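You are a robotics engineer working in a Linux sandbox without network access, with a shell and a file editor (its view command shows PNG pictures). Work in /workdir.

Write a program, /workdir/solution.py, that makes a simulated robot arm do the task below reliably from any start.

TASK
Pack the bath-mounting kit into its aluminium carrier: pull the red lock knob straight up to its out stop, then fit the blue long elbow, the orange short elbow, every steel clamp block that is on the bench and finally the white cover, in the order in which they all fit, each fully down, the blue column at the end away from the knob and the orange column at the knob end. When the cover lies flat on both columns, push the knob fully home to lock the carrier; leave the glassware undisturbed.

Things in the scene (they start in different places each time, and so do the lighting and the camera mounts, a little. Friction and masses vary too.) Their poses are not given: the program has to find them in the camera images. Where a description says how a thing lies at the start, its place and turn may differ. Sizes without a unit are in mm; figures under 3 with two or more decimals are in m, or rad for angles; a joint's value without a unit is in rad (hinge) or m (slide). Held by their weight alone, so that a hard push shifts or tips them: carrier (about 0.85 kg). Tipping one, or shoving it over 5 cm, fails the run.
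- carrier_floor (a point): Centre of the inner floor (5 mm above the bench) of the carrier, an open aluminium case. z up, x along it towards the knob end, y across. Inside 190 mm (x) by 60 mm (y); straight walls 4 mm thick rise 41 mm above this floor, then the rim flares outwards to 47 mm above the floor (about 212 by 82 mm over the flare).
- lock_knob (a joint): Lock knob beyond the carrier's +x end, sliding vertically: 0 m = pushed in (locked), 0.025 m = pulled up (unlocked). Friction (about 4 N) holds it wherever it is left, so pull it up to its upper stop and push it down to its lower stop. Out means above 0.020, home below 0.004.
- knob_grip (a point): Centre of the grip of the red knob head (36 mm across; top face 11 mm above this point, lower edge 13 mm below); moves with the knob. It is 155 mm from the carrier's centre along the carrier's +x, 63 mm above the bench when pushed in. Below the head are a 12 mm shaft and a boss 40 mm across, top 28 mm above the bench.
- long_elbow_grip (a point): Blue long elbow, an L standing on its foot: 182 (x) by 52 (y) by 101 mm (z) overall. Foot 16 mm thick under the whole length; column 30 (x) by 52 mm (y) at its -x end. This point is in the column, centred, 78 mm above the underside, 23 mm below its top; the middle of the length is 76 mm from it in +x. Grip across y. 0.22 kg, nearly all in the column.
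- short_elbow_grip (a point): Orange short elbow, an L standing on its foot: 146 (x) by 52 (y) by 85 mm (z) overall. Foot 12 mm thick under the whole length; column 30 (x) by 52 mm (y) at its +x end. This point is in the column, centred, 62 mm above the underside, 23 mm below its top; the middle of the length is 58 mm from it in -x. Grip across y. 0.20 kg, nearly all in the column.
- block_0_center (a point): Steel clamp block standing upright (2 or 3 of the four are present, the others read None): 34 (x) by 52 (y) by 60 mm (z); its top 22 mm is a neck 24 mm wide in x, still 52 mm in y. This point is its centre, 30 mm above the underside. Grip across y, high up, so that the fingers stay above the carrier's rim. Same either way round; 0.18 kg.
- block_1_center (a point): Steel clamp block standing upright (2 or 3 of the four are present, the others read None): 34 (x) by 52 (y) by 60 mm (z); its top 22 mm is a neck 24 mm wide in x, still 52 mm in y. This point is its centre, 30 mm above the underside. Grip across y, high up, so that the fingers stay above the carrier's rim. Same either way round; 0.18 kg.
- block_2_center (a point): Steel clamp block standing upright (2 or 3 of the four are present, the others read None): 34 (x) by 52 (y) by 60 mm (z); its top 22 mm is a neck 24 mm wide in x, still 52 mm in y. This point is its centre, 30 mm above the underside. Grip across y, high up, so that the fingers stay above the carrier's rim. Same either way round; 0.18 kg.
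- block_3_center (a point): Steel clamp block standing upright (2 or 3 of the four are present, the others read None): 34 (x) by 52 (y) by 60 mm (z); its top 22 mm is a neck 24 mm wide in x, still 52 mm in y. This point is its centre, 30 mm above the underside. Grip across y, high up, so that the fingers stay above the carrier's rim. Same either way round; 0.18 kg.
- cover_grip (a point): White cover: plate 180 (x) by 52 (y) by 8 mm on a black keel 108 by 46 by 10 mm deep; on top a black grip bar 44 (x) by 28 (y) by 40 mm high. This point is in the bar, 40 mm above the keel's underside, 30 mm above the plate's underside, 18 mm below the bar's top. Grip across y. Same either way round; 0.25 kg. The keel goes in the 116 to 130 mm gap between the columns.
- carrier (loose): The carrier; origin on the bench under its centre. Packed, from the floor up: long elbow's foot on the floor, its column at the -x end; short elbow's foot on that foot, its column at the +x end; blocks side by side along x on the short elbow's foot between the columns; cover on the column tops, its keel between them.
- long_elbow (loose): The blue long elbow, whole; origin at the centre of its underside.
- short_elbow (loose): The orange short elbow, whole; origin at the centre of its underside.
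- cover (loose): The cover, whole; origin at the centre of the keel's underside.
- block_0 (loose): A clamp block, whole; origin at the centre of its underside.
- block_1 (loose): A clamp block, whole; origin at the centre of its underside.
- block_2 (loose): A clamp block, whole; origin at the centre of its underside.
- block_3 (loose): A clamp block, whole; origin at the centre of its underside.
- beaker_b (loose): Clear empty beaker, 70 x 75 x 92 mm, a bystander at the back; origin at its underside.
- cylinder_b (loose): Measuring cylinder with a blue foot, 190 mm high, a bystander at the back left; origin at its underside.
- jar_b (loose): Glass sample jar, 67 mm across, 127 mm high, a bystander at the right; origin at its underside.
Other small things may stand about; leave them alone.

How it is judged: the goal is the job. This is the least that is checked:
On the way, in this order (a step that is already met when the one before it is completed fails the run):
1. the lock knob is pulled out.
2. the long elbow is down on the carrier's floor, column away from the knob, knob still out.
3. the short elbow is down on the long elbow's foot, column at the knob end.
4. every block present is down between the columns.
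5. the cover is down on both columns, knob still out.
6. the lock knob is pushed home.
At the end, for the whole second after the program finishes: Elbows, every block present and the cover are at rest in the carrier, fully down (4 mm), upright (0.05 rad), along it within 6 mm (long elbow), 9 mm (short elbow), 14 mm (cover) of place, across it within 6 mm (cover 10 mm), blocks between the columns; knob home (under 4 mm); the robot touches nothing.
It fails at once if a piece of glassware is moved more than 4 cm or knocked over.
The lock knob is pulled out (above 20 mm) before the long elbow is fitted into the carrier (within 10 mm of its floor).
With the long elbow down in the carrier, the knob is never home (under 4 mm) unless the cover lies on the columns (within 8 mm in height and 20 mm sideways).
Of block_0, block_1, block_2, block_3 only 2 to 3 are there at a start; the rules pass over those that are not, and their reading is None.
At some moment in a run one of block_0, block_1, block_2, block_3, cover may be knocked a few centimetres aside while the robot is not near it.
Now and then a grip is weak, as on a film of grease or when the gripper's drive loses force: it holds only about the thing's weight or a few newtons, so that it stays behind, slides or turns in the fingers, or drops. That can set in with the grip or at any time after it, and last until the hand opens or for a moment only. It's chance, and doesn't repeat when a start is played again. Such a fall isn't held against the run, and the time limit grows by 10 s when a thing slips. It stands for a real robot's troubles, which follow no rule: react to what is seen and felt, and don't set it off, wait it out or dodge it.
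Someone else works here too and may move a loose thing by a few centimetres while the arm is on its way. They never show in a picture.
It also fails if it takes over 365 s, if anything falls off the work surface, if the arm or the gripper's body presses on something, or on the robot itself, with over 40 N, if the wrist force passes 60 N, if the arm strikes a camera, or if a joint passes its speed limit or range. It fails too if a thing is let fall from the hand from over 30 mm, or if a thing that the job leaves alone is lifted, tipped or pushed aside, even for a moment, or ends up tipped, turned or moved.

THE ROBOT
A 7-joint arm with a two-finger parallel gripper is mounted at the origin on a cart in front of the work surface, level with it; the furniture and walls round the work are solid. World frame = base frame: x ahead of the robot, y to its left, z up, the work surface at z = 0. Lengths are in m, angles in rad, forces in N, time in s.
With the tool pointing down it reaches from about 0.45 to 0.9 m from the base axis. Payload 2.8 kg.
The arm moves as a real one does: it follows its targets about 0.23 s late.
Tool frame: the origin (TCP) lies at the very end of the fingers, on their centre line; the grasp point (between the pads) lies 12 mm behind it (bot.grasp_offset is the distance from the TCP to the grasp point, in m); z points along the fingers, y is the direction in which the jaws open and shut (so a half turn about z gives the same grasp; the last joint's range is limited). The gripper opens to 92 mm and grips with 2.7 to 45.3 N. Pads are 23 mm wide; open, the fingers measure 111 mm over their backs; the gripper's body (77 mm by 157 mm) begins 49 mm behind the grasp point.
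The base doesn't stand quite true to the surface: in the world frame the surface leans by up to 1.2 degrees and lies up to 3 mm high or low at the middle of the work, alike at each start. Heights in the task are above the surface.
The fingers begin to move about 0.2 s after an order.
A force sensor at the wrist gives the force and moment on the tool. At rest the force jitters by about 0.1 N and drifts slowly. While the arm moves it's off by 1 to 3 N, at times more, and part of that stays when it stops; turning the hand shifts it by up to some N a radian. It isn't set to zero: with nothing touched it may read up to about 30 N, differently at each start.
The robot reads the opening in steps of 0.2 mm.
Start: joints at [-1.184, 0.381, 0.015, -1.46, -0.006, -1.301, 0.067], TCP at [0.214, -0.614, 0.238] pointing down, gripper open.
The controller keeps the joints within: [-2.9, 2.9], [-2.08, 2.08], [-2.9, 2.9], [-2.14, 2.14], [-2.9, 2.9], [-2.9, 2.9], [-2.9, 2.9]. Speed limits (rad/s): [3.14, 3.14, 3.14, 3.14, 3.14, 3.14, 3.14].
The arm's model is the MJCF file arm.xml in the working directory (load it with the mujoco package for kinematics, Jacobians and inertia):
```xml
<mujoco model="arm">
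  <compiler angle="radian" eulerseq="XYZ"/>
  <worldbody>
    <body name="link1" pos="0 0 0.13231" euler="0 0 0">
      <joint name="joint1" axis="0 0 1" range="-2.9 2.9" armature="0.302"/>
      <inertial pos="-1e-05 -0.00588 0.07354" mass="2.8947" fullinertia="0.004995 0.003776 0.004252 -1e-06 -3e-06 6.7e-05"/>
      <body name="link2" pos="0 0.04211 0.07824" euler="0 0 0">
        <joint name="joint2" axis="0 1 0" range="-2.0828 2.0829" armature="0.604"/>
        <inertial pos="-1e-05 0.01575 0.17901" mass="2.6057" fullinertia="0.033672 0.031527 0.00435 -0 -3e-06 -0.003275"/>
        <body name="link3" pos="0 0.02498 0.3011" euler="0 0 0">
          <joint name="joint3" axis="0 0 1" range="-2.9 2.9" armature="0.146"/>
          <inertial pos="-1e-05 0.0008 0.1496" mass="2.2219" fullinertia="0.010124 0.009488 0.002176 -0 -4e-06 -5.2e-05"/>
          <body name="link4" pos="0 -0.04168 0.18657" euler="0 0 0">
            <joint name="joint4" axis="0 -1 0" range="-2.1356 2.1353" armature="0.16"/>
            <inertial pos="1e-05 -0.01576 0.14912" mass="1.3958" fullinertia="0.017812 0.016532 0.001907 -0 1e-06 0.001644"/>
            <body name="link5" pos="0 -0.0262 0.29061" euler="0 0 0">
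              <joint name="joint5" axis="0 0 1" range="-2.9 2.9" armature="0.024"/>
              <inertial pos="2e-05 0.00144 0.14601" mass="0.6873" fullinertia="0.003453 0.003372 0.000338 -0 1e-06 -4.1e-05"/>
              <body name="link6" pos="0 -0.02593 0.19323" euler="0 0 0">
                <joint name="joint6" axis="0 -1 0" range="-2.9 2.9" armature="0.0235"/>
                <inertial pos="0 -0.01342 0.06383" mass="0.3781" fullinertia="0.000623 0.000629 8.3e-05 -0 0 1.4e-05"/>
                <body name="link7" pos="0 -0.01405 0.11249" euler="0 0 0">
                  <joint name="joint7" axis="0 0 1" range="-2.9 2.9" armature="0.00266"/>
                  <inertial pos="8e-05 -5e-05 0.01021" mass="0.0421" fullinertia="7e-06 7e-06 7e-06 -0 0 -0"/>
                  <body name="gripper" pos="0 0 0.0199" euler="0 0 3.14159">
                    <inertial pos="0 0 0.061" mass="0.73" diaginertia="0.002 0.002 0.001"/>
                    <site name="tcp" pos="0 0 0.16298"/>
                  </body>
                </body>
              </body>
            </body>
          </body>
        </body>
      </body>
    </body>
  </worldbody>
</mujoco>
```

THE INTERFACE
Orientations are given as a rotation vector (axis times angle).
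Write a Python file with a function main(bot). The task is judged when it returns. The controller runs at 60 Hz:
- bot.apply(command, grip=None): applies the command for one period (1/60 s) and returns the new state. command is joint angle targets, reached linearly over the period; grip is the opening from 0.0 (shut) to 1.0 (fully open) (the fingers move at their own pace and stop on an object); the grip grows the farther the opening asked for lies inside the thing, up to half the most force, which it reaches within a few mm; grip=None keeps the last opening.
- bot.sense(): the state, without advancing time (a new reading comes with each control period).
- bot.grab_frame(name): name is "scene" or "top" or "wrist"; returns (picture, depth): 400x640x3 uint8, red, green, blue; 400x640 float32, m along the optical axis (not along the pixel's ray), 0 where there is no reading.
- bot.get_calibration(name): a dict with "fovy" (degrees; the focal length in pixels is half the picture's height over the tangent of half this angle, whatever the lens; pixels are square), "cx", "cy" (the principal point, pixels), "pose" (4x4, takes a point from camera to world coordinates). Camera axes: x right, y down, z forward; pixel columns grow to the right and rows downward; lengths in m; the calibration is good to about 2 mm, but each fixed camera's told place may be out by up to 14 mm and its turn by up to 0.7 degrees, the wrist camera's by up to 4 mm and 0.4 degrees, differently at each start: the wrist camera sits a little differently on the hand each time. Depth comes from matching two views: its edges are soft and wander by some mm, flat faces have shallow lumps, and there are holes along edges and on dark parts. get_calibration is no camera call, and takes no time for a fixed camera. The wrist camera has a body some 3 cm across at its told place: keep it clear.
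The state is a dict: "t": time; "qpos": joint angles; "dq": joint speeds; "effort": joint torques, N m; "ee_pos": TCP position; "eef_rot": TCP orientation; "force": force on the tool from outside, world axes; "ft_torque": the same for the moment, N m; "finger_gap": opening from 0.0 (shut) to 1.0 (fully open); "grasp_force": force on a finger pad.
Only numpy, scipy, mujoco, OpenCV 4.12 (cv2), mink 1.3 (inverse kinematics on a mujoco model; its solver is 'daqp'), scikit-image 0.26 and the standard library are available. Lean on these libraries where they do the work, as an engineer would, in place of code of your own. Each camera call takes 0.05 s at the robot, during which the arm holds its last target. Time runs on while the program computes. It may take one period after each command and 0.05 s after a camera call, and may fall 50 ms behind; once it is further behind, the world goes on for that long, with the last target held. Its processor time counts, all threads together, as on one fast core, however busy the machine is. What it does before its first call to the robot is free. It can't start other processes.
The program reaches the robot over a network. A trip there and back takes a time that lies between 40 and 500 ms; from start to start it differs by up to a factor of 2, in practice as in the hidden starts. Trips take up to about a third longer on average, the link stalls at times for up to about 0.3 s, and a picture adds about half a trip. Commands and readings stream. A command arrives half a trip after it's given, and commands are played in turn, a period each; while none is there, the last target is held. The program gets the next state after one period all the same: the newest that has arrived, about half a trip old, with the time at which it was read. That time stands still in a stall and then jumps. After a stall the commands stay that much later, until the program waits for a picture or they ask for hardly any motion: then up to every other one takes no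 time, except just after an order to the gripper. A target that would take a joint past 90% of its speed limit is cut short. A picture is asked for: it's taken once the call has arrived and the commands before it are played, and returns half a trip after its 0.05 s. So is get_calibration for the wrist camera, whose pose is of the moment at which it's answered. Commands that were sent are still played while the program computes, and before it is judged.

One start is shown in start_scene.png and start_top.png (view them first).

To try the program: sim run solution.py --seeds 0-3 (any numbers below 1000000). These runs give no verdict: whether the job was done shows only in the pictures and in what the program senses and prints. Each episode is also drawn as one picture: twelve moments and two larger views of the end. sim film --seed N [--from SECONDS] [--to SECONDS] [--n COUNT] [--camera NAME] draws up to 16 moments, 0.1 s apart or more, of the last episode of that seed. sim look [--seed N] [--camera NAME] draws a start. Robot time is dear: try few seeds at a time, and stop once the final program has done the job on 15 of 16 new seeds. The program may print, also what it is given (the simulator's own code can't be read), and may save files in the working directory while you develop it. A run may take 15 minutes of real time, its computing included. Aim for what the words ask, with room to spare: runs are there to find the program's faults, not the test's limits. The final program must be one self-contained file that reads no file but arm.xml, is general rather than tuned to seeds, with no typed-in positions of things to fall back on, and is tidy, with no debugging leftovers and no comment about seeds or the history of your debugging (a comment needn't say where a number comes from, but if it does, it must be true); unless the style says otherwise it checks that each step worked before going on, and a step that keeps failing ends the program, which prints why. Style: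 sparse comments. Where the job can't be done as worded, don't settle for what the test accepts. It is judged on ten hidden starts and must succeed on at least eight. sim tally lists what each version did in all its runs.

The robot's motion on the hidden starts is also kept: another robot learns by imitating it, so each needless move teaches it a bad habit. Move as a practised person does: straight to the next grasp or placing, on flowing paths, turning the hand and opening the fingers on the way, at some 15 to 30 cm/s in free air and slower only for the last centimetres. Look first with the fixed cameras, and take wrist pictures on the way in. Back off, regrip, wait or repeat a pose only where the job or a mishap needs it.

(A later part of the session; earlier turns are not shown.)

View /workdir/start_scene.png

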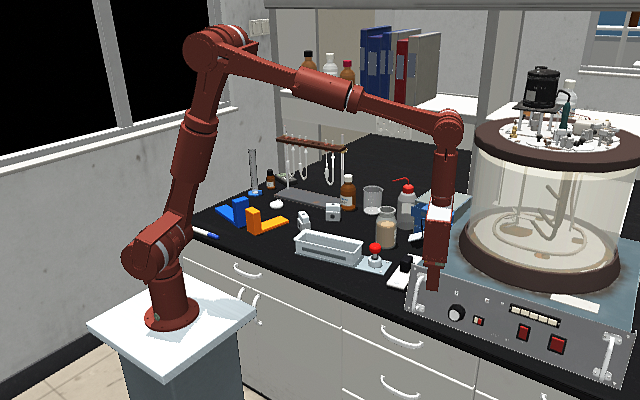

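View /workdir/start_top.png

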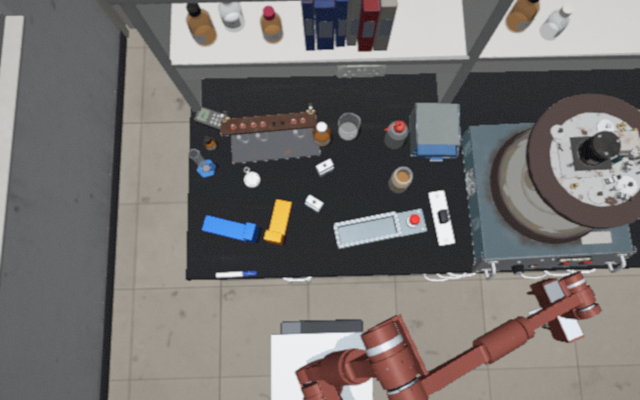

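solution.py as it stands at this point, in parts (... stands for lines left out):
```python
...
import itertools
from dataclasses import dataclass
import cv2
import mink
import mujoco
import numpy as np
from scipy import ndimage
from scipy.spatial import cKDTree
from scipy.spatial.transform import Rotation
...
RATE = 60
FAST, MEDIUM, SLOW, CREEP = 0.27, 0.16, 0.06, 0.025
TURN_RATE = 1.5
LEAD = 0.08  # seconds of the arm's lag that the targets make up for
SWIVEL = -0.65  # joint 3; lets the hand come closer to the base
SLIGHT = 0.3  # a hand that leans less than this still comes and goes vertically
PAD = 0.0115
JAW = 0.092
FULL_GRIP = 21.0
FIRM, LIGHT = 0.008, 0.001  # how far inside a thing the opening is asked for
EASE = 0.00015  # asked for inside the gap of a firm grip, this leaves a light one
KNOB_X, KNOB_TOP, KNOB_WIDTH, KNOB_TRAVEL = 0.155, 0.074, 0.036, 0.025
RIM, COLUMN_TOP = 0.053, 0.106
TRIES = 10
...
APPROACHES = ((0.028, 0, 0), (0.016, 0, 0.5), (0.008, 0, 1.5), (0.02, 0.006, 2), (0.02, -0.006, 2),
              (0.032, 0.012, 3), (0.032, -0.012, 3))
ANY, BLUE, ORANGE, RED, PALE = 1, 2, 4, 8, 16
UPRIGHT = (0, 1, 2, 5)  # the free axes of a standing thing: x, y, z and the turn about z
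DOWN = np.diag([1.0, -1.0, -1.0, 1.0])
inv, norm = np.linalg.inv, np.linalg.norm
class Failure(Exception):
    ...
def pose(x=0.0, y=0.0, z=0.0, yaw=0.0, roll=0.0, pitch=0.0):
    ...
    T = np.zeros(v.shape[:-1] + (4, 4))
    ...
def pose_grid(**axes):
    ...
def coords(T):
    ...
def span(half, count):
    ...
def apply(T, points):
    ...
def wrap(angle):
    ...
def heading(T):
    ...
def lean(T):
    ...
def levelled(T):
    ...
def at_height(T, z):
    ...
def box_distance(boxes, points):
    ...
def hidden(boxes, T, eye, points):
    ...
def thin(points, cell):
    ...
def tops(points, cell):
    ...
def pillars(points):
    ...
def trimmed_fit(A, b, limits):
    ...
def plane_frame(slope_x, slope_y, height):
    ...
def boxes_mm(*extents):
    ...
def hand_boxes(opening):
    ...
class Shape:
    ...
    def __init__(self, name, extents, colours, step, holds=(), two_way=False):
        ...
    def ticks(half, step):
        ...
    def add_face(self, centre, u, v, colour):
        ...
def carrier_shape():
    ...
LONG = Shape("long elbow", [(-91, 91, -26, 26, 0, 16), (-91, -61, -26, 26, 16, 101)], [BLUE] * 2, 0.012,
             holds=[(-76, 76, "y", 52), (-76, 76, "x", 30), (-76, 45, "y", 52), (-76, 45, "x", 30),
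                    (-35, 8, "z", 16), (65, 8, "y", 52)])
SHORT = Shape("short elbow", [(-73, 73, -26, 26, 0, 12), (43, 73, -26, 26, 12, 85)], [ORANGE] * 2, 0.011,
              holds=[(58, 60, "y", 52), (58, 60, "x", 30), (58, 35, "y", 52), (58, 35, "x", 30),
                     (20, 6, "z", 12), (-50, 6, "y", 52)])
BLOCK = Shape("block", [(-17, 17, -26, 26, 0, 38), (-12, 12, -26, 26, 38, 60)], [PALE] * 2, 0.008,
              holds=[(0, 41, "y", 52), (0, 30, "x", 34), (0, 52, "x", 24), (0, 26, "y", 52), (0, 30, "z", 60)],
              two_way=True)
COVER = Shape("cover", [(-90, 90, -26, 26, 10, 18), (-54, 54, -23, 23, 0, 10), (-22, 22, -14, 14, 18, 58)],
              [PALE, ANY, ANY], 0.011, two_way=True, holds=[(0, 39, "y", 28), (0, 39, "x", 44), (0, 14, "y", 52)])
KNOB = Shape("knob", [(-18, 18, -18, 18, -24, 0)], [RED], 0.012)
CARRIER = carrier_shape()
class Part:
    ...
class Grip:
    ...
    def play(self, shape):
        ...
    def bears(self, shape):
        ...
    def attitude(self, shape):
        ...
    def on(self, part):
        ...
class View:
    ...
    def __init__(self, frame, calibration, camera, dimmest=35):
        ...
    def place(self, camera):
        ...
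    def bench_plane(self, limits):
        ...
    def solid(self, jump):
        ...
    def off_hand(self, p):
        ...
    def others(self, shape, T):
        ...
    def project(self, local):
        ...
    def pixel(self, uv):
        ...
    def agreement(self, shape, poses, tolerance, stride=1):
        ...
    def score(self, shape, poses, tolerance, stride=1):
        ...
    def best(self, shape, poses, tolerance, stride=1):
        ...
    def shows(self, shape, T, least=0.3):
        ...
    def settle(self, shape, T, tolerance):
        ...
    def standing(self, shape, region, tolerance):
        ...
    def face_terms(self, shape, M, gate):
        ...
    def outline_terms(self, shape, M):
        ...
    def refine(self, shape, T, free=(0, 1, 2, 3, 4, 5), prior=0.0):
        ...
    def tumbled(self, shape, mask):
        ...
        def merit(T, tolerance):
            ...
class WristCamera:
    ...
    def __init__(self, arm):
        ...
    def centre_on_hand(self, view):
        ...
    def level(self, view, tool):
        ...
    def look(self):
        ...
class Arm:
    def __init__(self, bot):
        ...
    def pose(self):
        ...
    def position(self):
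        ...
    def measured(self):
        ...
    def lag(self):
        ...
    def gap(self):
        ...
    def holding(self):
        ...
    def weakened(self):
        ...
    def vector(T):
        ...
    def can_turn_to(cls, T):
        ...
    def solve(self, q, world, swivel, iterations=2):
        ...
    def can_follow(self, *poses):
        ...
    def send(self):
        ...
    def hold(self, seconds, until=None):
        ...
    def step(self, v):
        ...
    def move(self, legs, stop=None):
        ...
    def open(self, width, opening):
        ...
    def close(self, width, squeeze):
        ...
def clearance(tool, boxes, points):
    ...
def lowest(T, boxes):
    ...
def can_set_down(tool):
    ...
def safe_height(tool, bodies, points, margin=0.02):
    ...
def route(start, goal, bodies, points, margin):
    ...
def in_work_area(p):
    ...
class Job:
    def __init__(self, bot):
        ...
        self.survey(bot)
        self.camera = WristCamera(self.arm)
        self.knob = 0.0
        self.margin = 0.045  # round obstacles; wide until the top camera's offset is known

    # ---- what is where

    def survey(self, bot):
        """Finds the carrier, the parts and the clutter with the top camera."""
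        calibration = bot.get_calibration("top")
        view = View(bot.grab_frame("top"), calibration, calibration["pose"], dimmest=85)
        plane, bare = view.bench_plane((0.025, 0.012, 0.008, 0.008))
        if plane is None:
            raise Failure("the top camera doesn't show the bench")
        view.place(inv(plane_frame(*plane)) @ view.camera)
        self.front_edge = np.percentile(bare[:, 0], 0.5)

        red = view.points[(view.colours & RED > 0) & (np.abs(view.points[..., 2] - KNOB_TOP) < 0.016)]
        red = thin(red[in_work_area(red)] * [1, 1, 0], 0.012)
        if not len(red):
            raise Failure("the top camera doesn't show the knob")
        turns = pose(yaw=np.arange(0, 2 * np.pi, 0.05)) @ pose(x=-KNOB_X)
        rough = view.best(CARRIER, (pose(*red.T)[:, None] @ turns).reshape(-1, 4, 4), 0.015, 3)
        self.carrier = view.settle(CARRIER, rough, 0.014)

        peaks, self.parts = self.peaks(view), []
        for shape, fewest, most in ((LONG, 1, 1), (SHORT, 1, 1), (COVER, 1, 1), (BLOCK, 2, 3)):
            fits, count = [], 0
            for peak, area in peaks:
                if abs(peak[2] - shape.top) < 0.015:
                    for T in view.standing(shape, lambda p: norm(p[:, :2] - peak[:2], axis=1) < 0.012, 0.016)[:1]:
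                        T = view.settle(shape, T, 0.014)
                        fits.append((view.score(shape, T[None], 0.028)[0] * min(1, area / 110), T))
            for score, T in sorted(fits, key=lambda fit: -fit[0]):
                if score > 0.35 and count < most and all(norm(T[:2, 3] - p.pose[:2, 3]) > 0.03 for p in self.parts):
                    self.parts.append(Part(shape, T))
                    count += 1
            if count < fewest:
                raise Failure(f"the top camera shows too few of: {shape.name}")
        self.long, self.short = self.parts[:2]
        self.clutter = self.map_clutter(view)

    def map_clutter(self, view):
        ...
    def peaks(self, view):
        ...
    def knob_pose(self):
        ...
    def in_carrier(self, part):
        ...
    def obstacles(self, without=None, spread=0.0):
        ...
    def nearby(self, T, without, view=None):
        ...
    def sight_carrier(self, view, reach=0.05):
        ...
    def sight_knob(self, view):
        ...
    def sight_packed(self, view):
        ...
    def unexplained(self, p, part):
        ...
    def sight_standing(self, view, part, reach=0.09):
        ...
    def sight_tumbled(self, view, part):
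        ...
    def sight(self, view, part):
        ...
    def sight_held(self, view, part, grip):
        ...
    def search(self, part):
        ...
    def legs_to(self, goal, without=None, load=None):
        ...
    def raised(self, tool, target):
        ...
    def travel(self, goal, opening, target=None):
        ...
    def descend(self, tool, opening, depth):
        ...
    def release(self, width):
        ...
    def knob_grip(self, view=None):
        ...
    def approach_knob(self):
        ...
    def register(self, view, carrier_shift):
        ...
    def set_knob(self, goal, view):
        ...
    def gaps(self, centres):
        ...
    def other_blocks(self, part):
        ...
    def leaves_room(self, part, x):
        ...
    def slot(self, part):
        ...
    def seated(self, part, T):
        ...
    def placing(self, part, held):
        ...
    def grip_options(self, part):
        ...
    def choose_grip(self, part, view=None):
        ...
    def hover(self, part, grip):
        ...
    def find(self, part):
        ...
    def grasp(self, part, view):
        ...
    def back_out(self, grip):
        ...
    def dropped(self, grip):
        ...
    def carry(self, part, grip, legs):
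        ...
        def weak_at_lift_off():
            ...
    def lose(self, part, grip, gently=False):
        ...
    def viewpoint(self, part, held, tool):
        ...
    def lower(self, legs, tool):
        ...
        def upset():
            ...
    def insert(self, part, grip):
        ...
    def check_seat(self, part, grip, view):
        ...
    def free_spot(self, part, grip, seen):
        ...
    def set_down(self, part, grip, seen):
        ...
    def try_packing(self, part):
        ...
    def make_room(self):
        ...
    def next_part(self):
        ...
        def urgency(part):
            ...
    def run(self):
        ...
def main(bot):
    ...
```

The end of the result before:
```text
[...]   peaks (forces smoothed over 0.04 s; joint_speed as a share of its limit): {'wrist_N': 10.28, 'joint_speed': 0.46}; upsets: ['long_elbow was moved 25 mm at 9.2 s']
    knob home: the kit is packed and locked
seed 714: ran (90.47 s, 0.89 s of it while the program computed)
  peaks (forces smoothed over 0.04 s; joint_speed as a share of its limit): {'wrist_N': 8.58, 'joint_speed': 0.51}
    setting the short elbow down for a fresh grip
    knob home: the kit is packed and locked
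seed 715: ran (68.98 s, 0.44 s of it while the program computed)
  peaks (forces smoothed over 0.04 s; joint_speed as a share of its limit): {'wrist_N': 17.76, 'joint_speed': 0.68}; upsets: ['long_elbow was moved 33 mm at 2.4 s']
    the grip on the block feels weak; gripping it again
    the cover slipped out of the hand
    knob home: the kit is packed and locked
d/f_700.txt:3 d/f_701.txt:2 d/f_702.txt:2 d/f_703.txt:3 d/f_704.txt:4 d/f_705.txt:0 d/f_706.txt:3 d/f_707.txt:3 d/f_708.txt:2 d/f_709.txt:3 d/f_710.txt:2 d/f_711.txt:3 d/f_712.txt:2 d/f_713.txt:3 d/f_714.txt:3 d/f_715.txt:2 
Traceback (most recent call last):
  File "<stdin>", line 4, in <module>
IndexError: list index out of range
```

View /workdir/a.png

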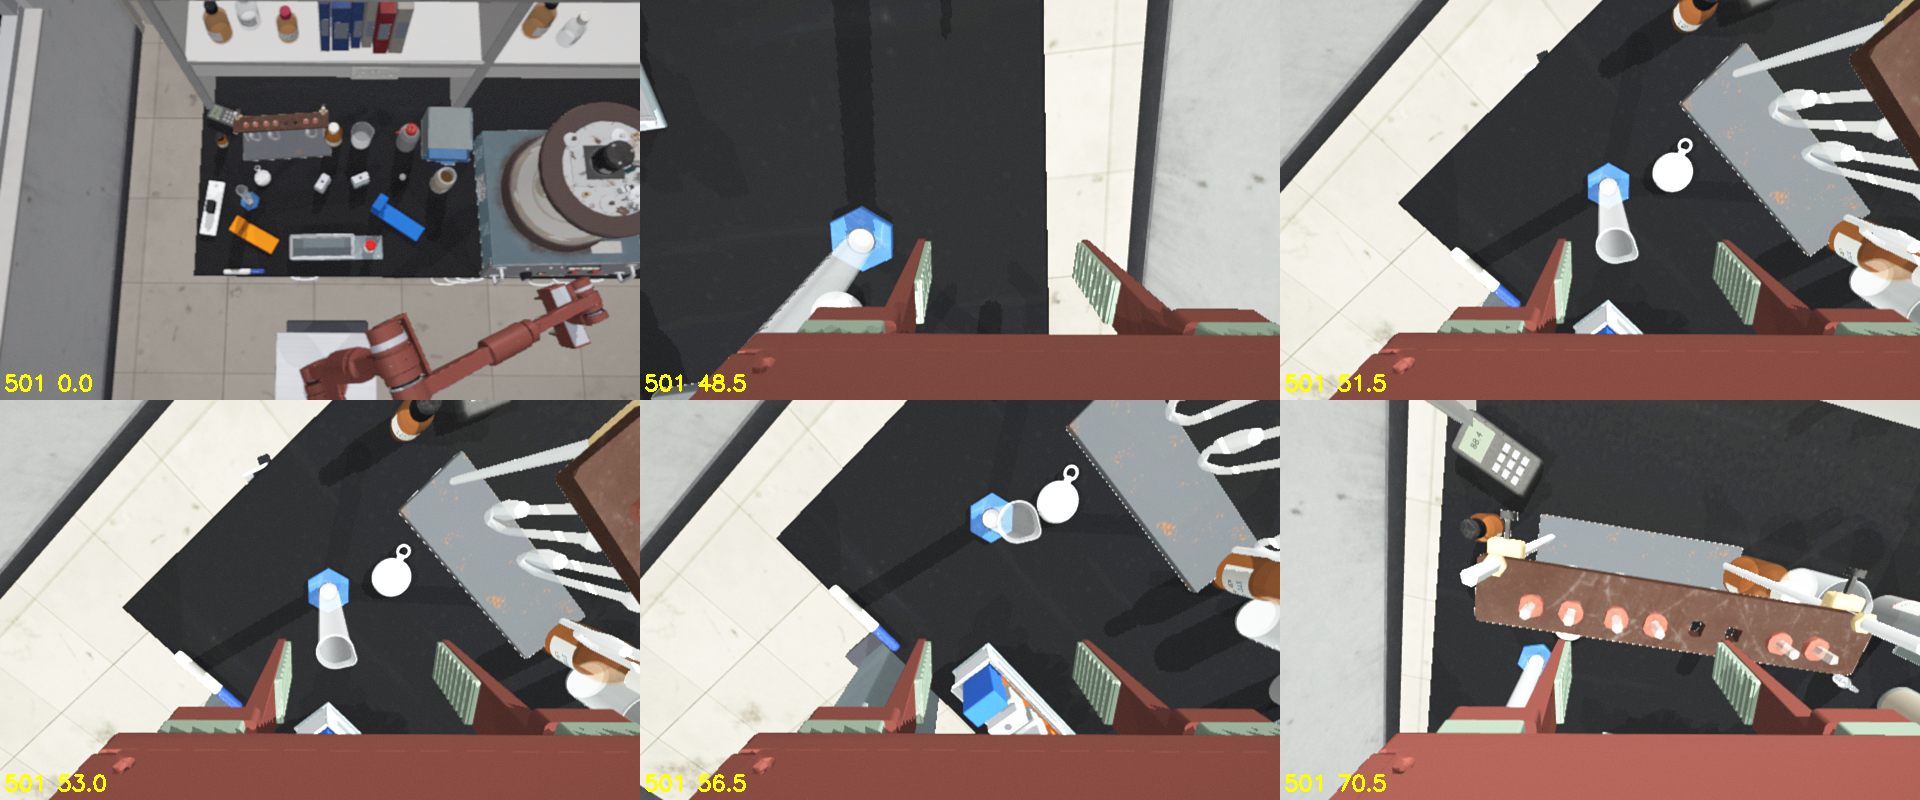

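```bash
cd /workdir && ls pics | grep -E '_7[01][0-9]' ; cat > mont.py <<'E'
import cv2,glob,sys,os,numpy as np
T=[]
for s in range(int(sys.argv[1]),int(sys.argv[2])+1):
    f=sorted(glob.glob(f'pics/film_*_{s}.png'),key=os.path.getmtime)
    if not f: t=np.zeros((300,480,3),np.uint8)
    else:
        im=cv2.imread(f[-1]); t=cv2.resize(im[675:1125,600:1200],(480,300))
    cv2.putText(t,str(s),(5,290),0,.8,(0,0,255),2);T.append(t)
while len(T)%4:T.append(np.zeros_like(T[0]))
cv2.imwrite('a.png',np.vstack([np.hstack(T[i:i+4]) for i in range(0,len(T),4)]))
E
python3 mont.py 700 715; sed s/SEED/705/ top.py > top_705.py; cat top.py; cat off3.py; sim run top_705.py --seeds 705; grep -n "def survey" -A135 solution.py
```

View /workdir/a.png

```text
film_121_702.png
film_122_700.png
film_123_701.png
film_124_703.png
film_125_704.png
film_127_706.png
film_128_707.png
film_129_708.png
film_130_709.png
film_131_710.png
film_132_711.png
film_133_712.png
film_134_713.png
film_135_714.png
film_136_715.png
import pickle
def main(bot):
    pickle.dump({'s':bot.sense(),'top':(bot.get_calibration('top'),[bot.grab_frame('top')])},open('t/SEED.pkl','wb'))
import pickle,time,numpy as np,cv2,solution as S
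class B:
    def __init__(s,o): s.o=o
    def sense(s): return s.o['s']
    def get_calibration(s,n): return s.o['top'][0]
    def grab_frame(s,n): return s.o[n][1][0]
ims=[]
for i in range(100,148):
    o=pickle.load(open(f't/{i}.pkl','rb'));c=o['top'][0]
    v=S.View(o['top'][1][0],c,c['pose'],85);pl,b=v.bench_plane((0.025, 0.012, 0.008, 0.008));v.place(S.inv(S.plane_frame(*pl))@v.camera)
    im=v.rgb[...,::-1].copy()
    try:
        j=S.Job(B(o));rej=[]
        for pk,_ in j.peaks(v):
            if abs(pk[2]-.06)<.015 and all(S.norm(pk[:2]-p.pose[:2,3])>.03 for p in j.parts):
                ps=v.standing(S.BLOCK,lambda p:S.norm(p[:,:2]-pk[:2],axis=1)<.012,.016);rej+=[round(float(v.score(S.BLOCK,v.settle(S.BLOCK,T,.014)[None],.016)[0]),2) for T in ps[:1]]
        gs=[]
        for p in sorted(j.parts,key=lambda p:(S.LONG,S.SHORT,S.BLOCK,S.COVER).index(p.shape)):
            j.knob=.025;g=j.choose_grip(p);gs.append('X' if g is None else '.' if g.direct else 'r');p.seat=j.slot(p)
        j.knob_grip()
        print(i,''.join(gs),[round(float(v.score(p.shape,p.pose[None],.016)[0]),2) for p in j.parts],rej)
        for sh,T in [(S.CARRIER,j.carrier)]+[(p.shape,p.pose) for p in j.parts]:
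            cv2.polylines(im,[cv2.convexHull(v.project(S.apply(S.inv(v.camera)@T,sh.skin)).round().astype('i4'))],True,(255,0,255) if sh is S.BLOCK else (0,255,0))
    except S.Failure as e: print(i,e)
    im=im[95:290,175:490].copy();cv2.putText(im,str(i),(2,12),0,.4,(0,255,255));ims.append(im)
cv2.imwrite('a.png',np.vstack([np.hstack(ims[i:i+6]) for i in range(0,48,6)]))
seed 705: ran (1.59 s)
  peaks (forces smoothed over 0.04 s; joint_speed as a share of its limit): {'wrist_N': 0.14, 'joint_speed': 0.0}
1 run
730:    def survey(self, bot):
731-        """Finds the carrier, the parts and the clutter with the top camera."""
732-        calibration = bot.get_calibration("top")
733-        view = View(bot.grab_frame("top"), calibration, calibration["pose"], dimmest=85)
734-        plane, bare = view.bench_plane((0.025, 0.012, 0.008, 0.008))
735-        if plane is None:
736-            raise Failure("the top camera doesn't show the bench")
737-        view.place(inv(plane_frame(*plane)) @ view.camera)
738-        self.front_edge = np.percentile(bare[:, 0], 0.5)
739-
740-        red = view.points[(view.colours & RED > 0) & (np.abs(view.points[..., 2] - KNOB_TOP) < 0.016)]
741-        red = thin(red[in_work_area(red)] * [1, 1, 0], 0.012)
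742-        if not len(red):
743-            raise Failure("the top camera doesn't show the knob")
744-        turns = pose(yaw=np.arange(0, 2 * np.pi, 0.05)) @ pose(x=-KNOB_X)
745-        rough = view.best(CARRIER, (pose(*red.T)[:, None] @ turns).reshape(-1, 4, 4), 0.015, 3)
746-        self.carrier = view.settle(CARRIER, rough, 0.014)
747-
748-        peaks, self.parts = self.peaks(view), []
749-        for shape, fewest, most in ((LONG, 1, 1), (SHORT, 1, 1), (COVER, 1, 1), (BLOCK, 2, 3)):
750-            fits, count = [], 0
751-            for peak, area in peaks:
752-                if abs(peak[2] - shape.top) < 0.015:
753-                    for T in view.standing(shape, lambda p: norm(p[:, :2] - peak[:2], axis=1) < 0.012, 0.016)[:1]:
754-                        T = view.settle(shape, T, 0.014)
755-                        fits.append((view.score(shape, T[None], 0.028)[0] * min(1, area / 110), T))
756-            for score, T in sorted(fits, key=lambda fit: -fit[0]):
757-                if score > 0.35 and count < most and all(norm(T[:2, 3] - p.pose[:2, 3]) > 0.03 for p in self.parts):
758-                    self.parts.append(Part(shape, T))
759-                    count += 1
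760-            if count < fewest:
761-                raise Failure(f"the top camera shows too few of: {shape.name}")
762-        self.long, self.short = self.parts[:2]
763-        self.clutter = self.map_clutter(view)
764-
765-    def map_clutter(self, view):
766-        """The tops of all other things, grown a little as the depth's edges are soft."""
767-        nearest = cv2.erode(np.where(view.solid(0.08), view.depth, np.float32(9)), np.ones((5, 5), np.uint8))
768-        p = apply(view.camera, (view.rays * nearest[..., None])[nearest < 9])
769-        p = p[(p[:, 2] > 0.025) | ((p[:, 2] > 0) & (view.brightness[nearest < 9] > 100))]
770-        p = p[(p[:, 0] > 0.3) & (p[:, 0] < 0.87) & (np.abs(p[:, 1] + 0.1) < 0.65)]
771-        p = p[(p[:, 0] > 0.37) | (p[:, 2] < 0.2)]  # leaves out the robot's own wrist
772-        eye = view.camera[:3, 3]
773-        for shape, T in [(CARRIER, self.carrier)] + [(part.shape, part.pose) for part in self.parts]:
774-            own = (norm(p[:, :2] - T[:2, 3], axis=1) < 0.25) & (p[:, 2] < shape.boxes[:, 1, 2].max() + 0.02)
775-            own[own] = hidden(shape.boxes + [[-0.016], [0.016]], T, eye, eye + 1.03 * (p[own] - eye))
776-            p = p[~own]
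777-        return tops(p, 0.006)
778-
779-    def peaks(self, view):
780-        """The top of each small raised thing beside the carrier, and its area in pixels."""
781-        peaks, height = [], view.points[..., 2] * (view.depth > 0)
782-        for raised in (height > 0.066, (height > 0.036) & ~ndimage.binary_dilation(height > 0.073, iterations=3)):
783-            raised[raised] = box_distance(CARRIER.boxes, apply(inv(self.carrier), view.points[raised])) > 0.008
784-            count, labels, stats, _ = cv2.connectedComponentsWithStats(raised.astype(np.uint8), connectivity=4)
785-            for i in range(1, count):
786-                if 35 < stats[i, cv2.CC_STAT_AREA] < 450:
787-                    p = view.points[labels == i]
788-                    if in_work_area(p).all():
789-                        peaks.append((p[p[:, 2] > np.median(p[:, 2])].mean(0), len(p)))
790-        return peaks
791-
792-    def knob_pose(self):
793-        return self.carrier @ pose(KNOB_X, 0, KNOB_TOP + self.knob)
794-
795-    def in_carrier(self, part):
796-        x, y, _ = np.abs(apply(inv(self.carrier), part.pose[:3, 3]))
797-        return x < 0.11 and y < 0.045
798-
799-    def obstacles(self, without=None, spread=0.0):
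800-        """Points on everything in the way; loose parts are spread out, as they may have been moved."""
801-        clouds = [self.clutter, apply(self.carrier, CARRIER.skin)]
802-        if without is not KNOB:
803-            clouds.append(apply(self.knob_pose(), KNOB.skin))
804-        for part in self.parts:
805-            if part is without:
806-                continue
807-            p = apply(part.pose if part.seat is None else self.carrier @ part.seat, part.shape.skin)
808-            clouds.append(p)
809-            if spread and part.seat is None:
810-                p = thin(p[p[:, 2] > p[:, 2].max() - 0.004], 0.015)
811-                clouds += [apply(T, p) for T in pose_grid(x=span(spread, 2), y=span(spread, 2))]
812-        return np.vstack(clouds)
813-
814-    def nearby(self, T, without, view=None):
815-        """Obstacle points round a place, with what a wrist picture adds to them."""
816-        p = self.obstacles(without)
817-        if view is not None:
818-            p = np.vstack([p, view.others(KNOB if without is KNOB else without.shape, T)])
819-        p = p[norm(p[:, :2] - T[:2, 3], axis=1) < 0.21 + lean(T) * p[:, 2] / 2]
820-        return np.vstack([p[p[:, 2] <= 0.16], pillars(p[p[:, 2] > 0.16])])
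821-
822-    def sight_carrier(self, view, reach=0.05):
823-        """Refits the carrier; a place further off is believed only if it fits clearly better."""
824-        T = view.refine(CARRIER, self.carrier, UPRIGHT)
825-        if view.shows(CARRIER, T, 0.15):
826-            poses = T @ pose(x=span(reach, 31))
827-        else:
828-            count = 2 * round(reach / 0.008) + 1
829-            poses = self.carrier @ pose_grid(x=span(reach, count), y=span(reach, count), yaw=span(0.35, 11))
830-        other = view.best(CARRIER, poses, 0.005, 1 if len(poses) < 100 else 3)
831-        other = view.refine(CARRIER, view.settle(CARRIER, other, 0.003), UPRIGHT)
832-        match, miss = view.agreement(CARRIER, np.array([T, other]), 0.003)
833-        if miss[0] > miss[1] + 0.008 or match[1] > match[0] + 0.08:
834-            T = other
835-        if not view.shows(CARRIER, T, 0.1):
836-            return False
837-        self.carrier = T
838-        return True
839-
840-    def sight_knob(self, view):
841-        p = view.points[(view.points[..., 2] > RIM) & view.solid(0.004)]
842-        p = apply(inv(self.carrier), p) - [KNOB_X, 0, KNOB_TOP]
843-        z = p[(norm(p[:, :2], axis=1) < 0.011) & (p[:, 2] > -0.006) & (p[:, 2] < 0.035), 2]
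844-        if len(z) > 30:
845-            self.knob = float(np.median(z))
846-        return len(z) > 30
847-
848-    def sight_packed(self, view):
849-        """Refits the packed parts. A block or cover that no longer sits well counts as loose again."""
850-        packed = [p for p in self.parts if p.seat is not None]
851-        for part in reversed(packed):
852-            shape, T = part.shape, self.carrier @ part.seat
853-            if shape is BLOCK:
854-                shifts = span(0.06, 61)
855-                for other in packed:
856-                    if other.shape is BLOCK and other is not part:
857-                        apart = other.seat[0, 3] - part.seat[0, 3]
858-                        shifts = shifts[(apart - shifts) * np.sign(apart) > 0.02]
859-                poses = self.carrier @ pose(x=shifts) @ part.seat
860-                T = poses[(view.score(shape, poses, 0.003) - 1.5 * np.abs(shifts)).argmax()]
861-            part.pose = view.best(shape, np.array([view.refine(shape, T, (0,), prior=2), T]), 0.003)
862-            match, miss = view.agreement(shape, part.pose[None], 0.004)
863-            if match > 0.08 and miss < 0.3 * match:
864-                part.seat = inv(self.carrier) @ part.pose
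865-            elif shape.two_way and miss > 0.08 + 0.5 * match:
```

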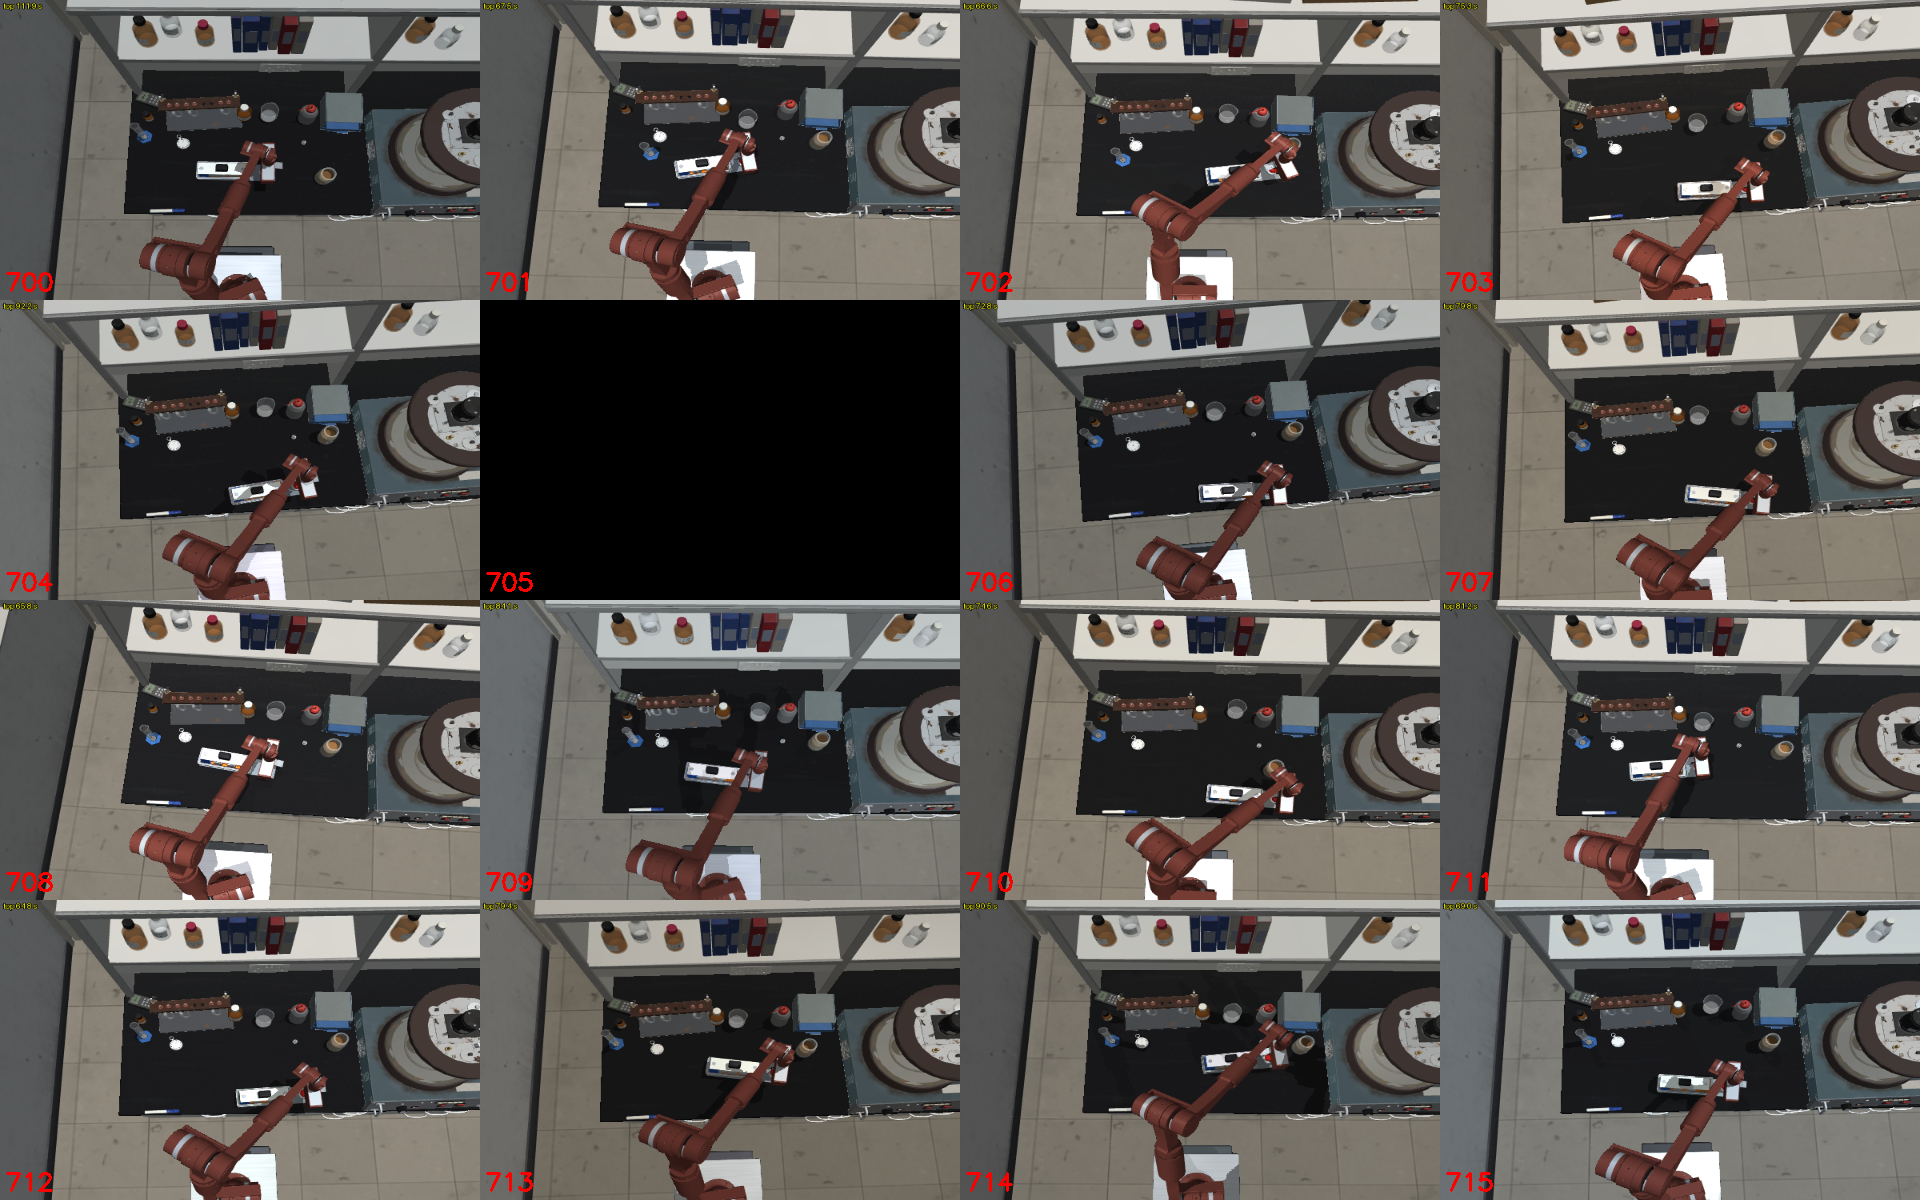

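```bash
cd /workdir && cat > o5.py <<'E'
import pickle,sys,numpy as np,cv2,solution as S
from scipy import ndimage
o=pickle.load(open(f't/{sys.argv[1]}.pkl','rb'));c=o['top'][0]
class B:
    def sense(s): return o['s']
    def get_calibration(s,n): return c
    def grab_frame(s,n): return o[n][1][0]
v=S.View(o['top'][1][0],c,c['pose'],85);pl,b=v.bench_plane((0.025, 0.012, 0.008, 0.008));v.place(S.inv(S.plane_frame(*pl))@v.camera)
j=S.Job.__new__(S.Job)
try: j.__init__(B())
except S.Failure as e: print(e)
print(j.carrier[:3,3],[(p.shape.name,p.pose[:3,3].round(3)) for p in j.parts])
for pk,a in j.peaks(v):
    ps=v.standing(S.BLOCK,lambda p:S.norm(p[:,:2]-pk[:2],axis=1)<.012,.016)
    print(pk.round(3),a,[round(float(v.score(S.BLOCK,v.settle(S.BLOCK,T,.014)[None],.028)[0]),2) for T in ps[:1]])
h=v.points[...,2]*(v.depth>0)
hm=cv2.applyColorMap(np.clip(h/.12*255,0,255).astype('u1'),cv2.COLORMAP_TURBO);hm[v.depth==0]=255
cv2.imwrite('a.png',np.vstack([cv2.resize(x[120:290,175:490],None,fx=4,fy=4,interpolation=0) for x in (v.rgb[...,::-1],hm)]))
E
python3 o5.py 705; sed -n '/^class View/,/^class WristCamera/p' solution.py
```

View /workdir/a.png

```text
the top camera shows too few of: block
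[0.44831331 0.05258341 0.        ] [('long elbow', array([0.444, 0.299, 0.   ])), ('short elbow', array([ 0.434, -0.309,  0.   ])), ('cover', array([0.59 , 0.283, 0.   ])), ('block', array([0.652, 0.084, 0.   ]))]
[0.704 0.383 0.163] 143 [-0.04]
[0.432 0.221 0.099] 181 []
[ 0.413 -0.256  0.087] 162 []
[0.649 0.085 0.056] 127 [0.79]
[0.591 0.282 0.057] 137 [-0.01]
[0.561 0.008 0.054] 100 [0.38]
class View:
    """One colour and depth picture, against which shapes are matched."""

    def __init__(self, frame, calibration, camera, dimmest=35):
        self.rgb, depth = frame
        self.depth = cv2.medianBlur(depth, 3)
        rows, cols = depth.shape
        self.focal = rows / 2 / np.tan(np.radians(calibration["fovy"]) / 2)
        self.centre = np.array([calibration["cx"], calibration["cy"]], np.float32)
        v, u = np.indices((rows, cols), np.float32)
        focal = np.float32(self.focal)
        self.rays = cv2.merge([(u - self.centre[0]) / focal, (v - self.centre[1]) / focal, np.ones_like(u)])
        self.local = self.rays * self.depth[..., None]
        h, s, value = cv2.split(cv2.cvtColor(self.rgb, cv2.COLOR_RGB2HSV))
        vivid = (s > 50) & (s.astype(int) * value > 14 * 255)
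        self.brightness = value
        self.colours = np.full((rows, cols), ANY, np.uint8)
        for bit, mask in ((BLUE, vivid & (h > 88) & (h < 120)), (ORANGE, vivid & (h > 8) & (h < 33)),
                          (RED, vivid & ((h < 7) | (h > 170))),
                          (PALE, (s <= 80) & (value > dimmest))):
            self.colours += mask * np.uint8(bit)
        self.tool = None  # where the hand was, for a wrist picture
        self.place(camera)

    def place(self, camera):
        self.camera = camera
        self.points = cv2.transform(self.local, camera[:3])

    def bench_plane(self, limits):
        """Slopes and height of the bench, and the points on it."""
        p = self.points[::3, ::3].astype(float)
        low = (np.abs(p[..., 2]) < 2 * limits[0]) & (np.abs(p[..., 0] - 0.6) < 0.3) & (np.abs(p[..., 1]) < 0.5)
        if low.sum() < 500:
            return None, p[low]
        brightness = self.brightness[::3, ::3]
        p = p[low & (brightness < np.median(brightness[low]) + 25)]
        w, keep = trimmed_fit(np.c_[p[:, :2], np.ones(len(p))], p[:, 2], limits)
        return w, p[keep]

    def solid(self, jump):
        """Pixels away from holes and from depth edges."""
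        spread = cv2.morphologyEx(self.depth, cv2.MORPH_GRADIENT, np.ones((3, 3), np.uint8))
        return (self.depth > 0) & (spread < jump)

    def off_hand(self, p):
        return box_distance(boxes_mm((-25, 40, -95, 95, -200, 12)), apply(inv(self.tool), p)) > 0

    def others(self, shape, T):
        """What a wrist picture shows above the bench, other than the hand and the shape at T."""
        p = self.points[::2, ::2][(self.solid(0.006) & (self.points[..., 2] > 0.008))[::2, ::2]]
        p = thin(p.astype(float), 0.005)
        return p[(box_distance(shape.boxes, apply(inv(T), p)) > 0.006) & self.off_hand(p)]

    def project(self, local):
        return local[..., :2] * (np.float32(self.focal) / np.maximum(local[..., 2:], 0.01)) + self.centre

    def pixel(self, uv):
        rows, cols = self.depth.shape
        u, v = (uv[..., 0] + 0.5).astype(np.int32), (uv[..., 1] + 0.5).astype(np.int32)
        inside = (u > 0) & (u < cols) & (v > 0) & (v < rows)
        return (v * cols + u) * inside, inside

    def agreement(self, shape, poses, tolerance, stride=1):
        """For each pose, the shares of the facing surface that the picture bears out and belies."""
        M = (inv(self.camera) @ poses).astype(np.float32)
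        s = shape.samples[::stride].astype(np.float32)
        turn = M[:, :3, :3].reshape(-1, 3)
        p = (turn @ s[:, :3].T).reshape(len(M), 3, -1) + M[:, :3, 3:]
        n = (turn @ s[:, 3:6].T).reshape(p.shape)
        facing = np.clip(-np.einsum("ijk,ijk->ik", p, n) / p[:, 2], 0, 1)
        index, inside = self.pixel(self.project(p.transpose(0, 2, 1)))
        depth = self.depth.ravel()[index]
        beyond = (depth - p[:, 2]) * np.maximum(facing, 0.4)
        seen = inside & (depth > 0) & (beyond > -tolerance)
        match = seen & (beyond < tolerance) & (self.colours.ravel()[index] & s[:, 6].astype(np.uint8) > 0)
        total = facing.sum(1) + 1e-6
        return (facing * match).sum(1) / total, (facing * (seen & ~match)).sum(1) / total

    def score(self, shape, poses, tolerance, stride=1):
        match, miss = self.agreement(shape, poses, tolerance, stride)
        return match - miss

    def best(self, shape, poses, tolerance, stride=1):
        return poses[self.score(shape, poses, tolerance, stride).argmax()]

    def shows(self, shape, T, least=0.3):
        match, miss = self.agreement(shape, T[None], 0.003)
        return match[0] > least and miss[0] < 0.25 * match[0]

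    def settle(self, shape, T, tolerance):
        """Pattern search over place and heading."""
        size = np.abs(shape.samples[:, :2]).max()
        for step in (0.006, 0.004, 0.003, 0.002):
            moves = pose_grid(x=[0, -step, step], y=[0, -step, step], yaw=[0, -step / size, step / size])
            T = self.best(shape, T @ moves, max(tolerance, step))
        return T

    def standing(self, shape, region, tolerance):
        """Candidate upright poses on the bench, best first."""
        p = self.points[(np.abs(self.points[..., 2] - shape.top) < tolerance) & (self.depth > 0)
                        & (self.colours & int(shape.samples[-1, 6]) > 0)]
        p = thin(p[region(p)] * [1, 1, 0], 0.009)
        if not len(p):
            return np.zeros((0, 4, 4))
        yaws = np.arange(0, np.pi if shape.two_way else 2 * np.pi, 0.26 if shape is BLOCK else 0.15)
        turns = pose(yaw=yaws) @ pose(x=-shape.grip[0])
        poses = (pose(*p.T)[:, None] @ turns).reshape(-1, 4, 4)
        poses = poses[np.argsort(-self.score(shape, poses, tolerance, 7))[:50 + len(poses) // 20]]
        return poses[np.argsort(-self.score(shape, poses, tolerance))]

    def face_terms(self, shape, M, gate):
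        p, n = apply(M, shape.samples[:, :3]), shape.samples[:, 3:6] @ M[:3, :3].T
        index, inside = self.pixel(self.project(p))
        q = self.local.reshape(-1, 3)[index]
        error = ((q - p) * n).sum(1)
        ok = inside & (q[:, 2] > 0) & (np.abs(error) < gate) & ((p * n).sum(1) < -0.22 * norm(p, axis=1))
        ok &= self.colours.ravel()[index] & shape.samples[:, 6].astype(np.uint8) > 0
        return p[ok], n[ok], error[ok]

    def outline_terms(self, shape, M):
        p = apply(M, shape.edges[:, 0])
        along, n1, n2 = (shape.edges[:, i] @ M[:3, :3].T for i in (1, 2, 3))
        n = np.cross(p, along)
        n *= (np.where((n * (n1 + n2)).sum(1) > 0, 1, -1) / norm(n, axis=1))[:, None]
        uv, out = self.project(p), n[:, :2] / norm(n[:, :2], axis=1, keepdims=True)
        (within, ok), (without, inside) = self.pixel(uv - 4 * out), self.pixel(uv + 5 * out)
        a, b = self.local.reshape(-1, 3)[within], self.local.reshape(-1, 3)[without]
        ok &= inside & ((p * n1).sum(1) * (p * n2).sum(1) < 0) & (self.colours.ravel()[within] & shape.colour > 0)
        ok &= (box_distance(shape.boxes, apply(inv(M), a)) < 0.005) & ((b[:, 2] > p[:, 2] - 0.006) | (b[:, 2] == 0))
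        ok &= box_distance(shape.boxes, apply(inv(M), b)) > 0.002
        if not ok.any():
            return p[ok], n[ok], np.zeros(0)
        p, n, steps = p[ok], n[ok], span(5, 21)
        line = (uv[ok, None] + steps[:, None] * out[ok, None]).astype(np.float32)
        profile = np.sqrt(cv2.remap(self.rgb, line, None, cv2.INTER_LINEAR).astype(float))
        change = norm(profile[:, 2:] - profile[:, :-2], axis=2)
        peak = change ** 2 * (np.abs(np.arange(19) - change.argmax(1)[:, None]) <= 2)
        shift = peak @ steps[1:-1] / (peak.sum(1) + 1e-9)
        ok = change.max(1) > 1.5
        return p[ok], n[ok], (shift * p[:, 2] / self.focal * norm(n[:, :2], axis=1))[ok]

    def refine(self, shape, T, free=(0, 1, 2, 3, 4, 5), prior=0.0):
        """Fits faces to the depth and outlines to the colour edges; T itself counts as `prior` points."""
        free, moved = list(free), np.zeros(6)
        for gate in (0.006, 0.005, 0.004, 0.003, 0.002, 0.002):
            M = inv(self.camera) @ T
            faces, outline = self.face_terms(shape, M, gate), self.outline_terms(shape, M)
            p, n, error = (np.concatenate(terms) for terms in zip(faces, outline))
            trust = np.where(np.arange(len(p)) < len(faces[0]), 1.0, 0.2)
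            p, n = apply(inv(M), p), n @ M[:3, :3]
            J = np.c_[n, np.cross(p, n) / 0.05][:, free]
            weighted = J.T * trust / (1 + (error / (gate / 3)) ** 2)
            step = np.zeros(6)
            step[free] = np.linalg.solve(weighted @ J + (0.2 + prior) * np.eye(len(free)),
                                         weighted @ error - prior * moved[free])
            moved += step
            T = T @ pose(*step[:3], *step[[5, 3, 4]] / 0.05)
        return T

    def tumbled(self, shape, mask):
        """Pose, in any attitude, of the shape that fills the mask; None if it doesn't fit."""
        smooth = cv2.blur(self.points, (5, 5))
        normals = np.cross(np.gradient(smooth, axis=0)[mask], np.gradient(smooth, axis=1)[mask])
        every = max(1, len(normals) // 600)
        p, normals = self.points[mask][::every].astype(float), normals[::every].astype(float)
        normals /= norm(normals, axis=1, keepdims=True) + 1e-12
        up = normals[normals @ normals[(normals @ normals.T > 0.97).sum(1).argmax()] > 0.95].mean(0)
        up /= norm(up)
        flat = p[normals @ up > 0.9]
        level = np.abs((flat @ up)[:, None] - flat @ up) < 0.002
        anchor = pose(*flat[level[level.sum(1).argmax()]].mean(0))
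        anchor[:3, :3] = Rotation.align_vectors([up], [[0, 0, 1]])[0].as_matrix()
        spins = anchor @ pose(yaw=np.arange(36) * np.pi / 18)

        def merit(T, tolerance):
            covered = np.abs(box_distance(shape.boxes, apply(inv(T), p))) < tolerance
            sunk = apply(T, shape.skin)[:, 2].min() < -2 * tolerance - 0.002
            return covered.mean() - sunk - 2 * self.agreement(shape, T[None], tolerance)[1][0]

        guesses = []
        for centre, u, v, normal in shape.faces:
            face = pose(*centre)
            face[:3, :3] = np.c_[u / norm(u), v / norm(v), normal]
            slides = pose_grid(x=span(max(norm(u) / 2, 0.012), 5), y=span(max(norm(v) / 2, 0.012), 5)) @ inv(face)
            for quarter in np.split(spins, 4):
                guesses.append(self.best(shape, (quarter[:, None] @ slides).reshape(-1, 4, 4), 0.004, 3))
        guesses.sort(key=lambda T: -merit(T, 0.004))
        T = max((self.refine(shape, self.refine(shape, T)) for T in guesses[:10]), key=lambda T: merit(T, 0.002))
        return T if merit(T, 0.003) > 0.45 and self.shows(shape, T, 0.2) else None


class WristCamera:
```

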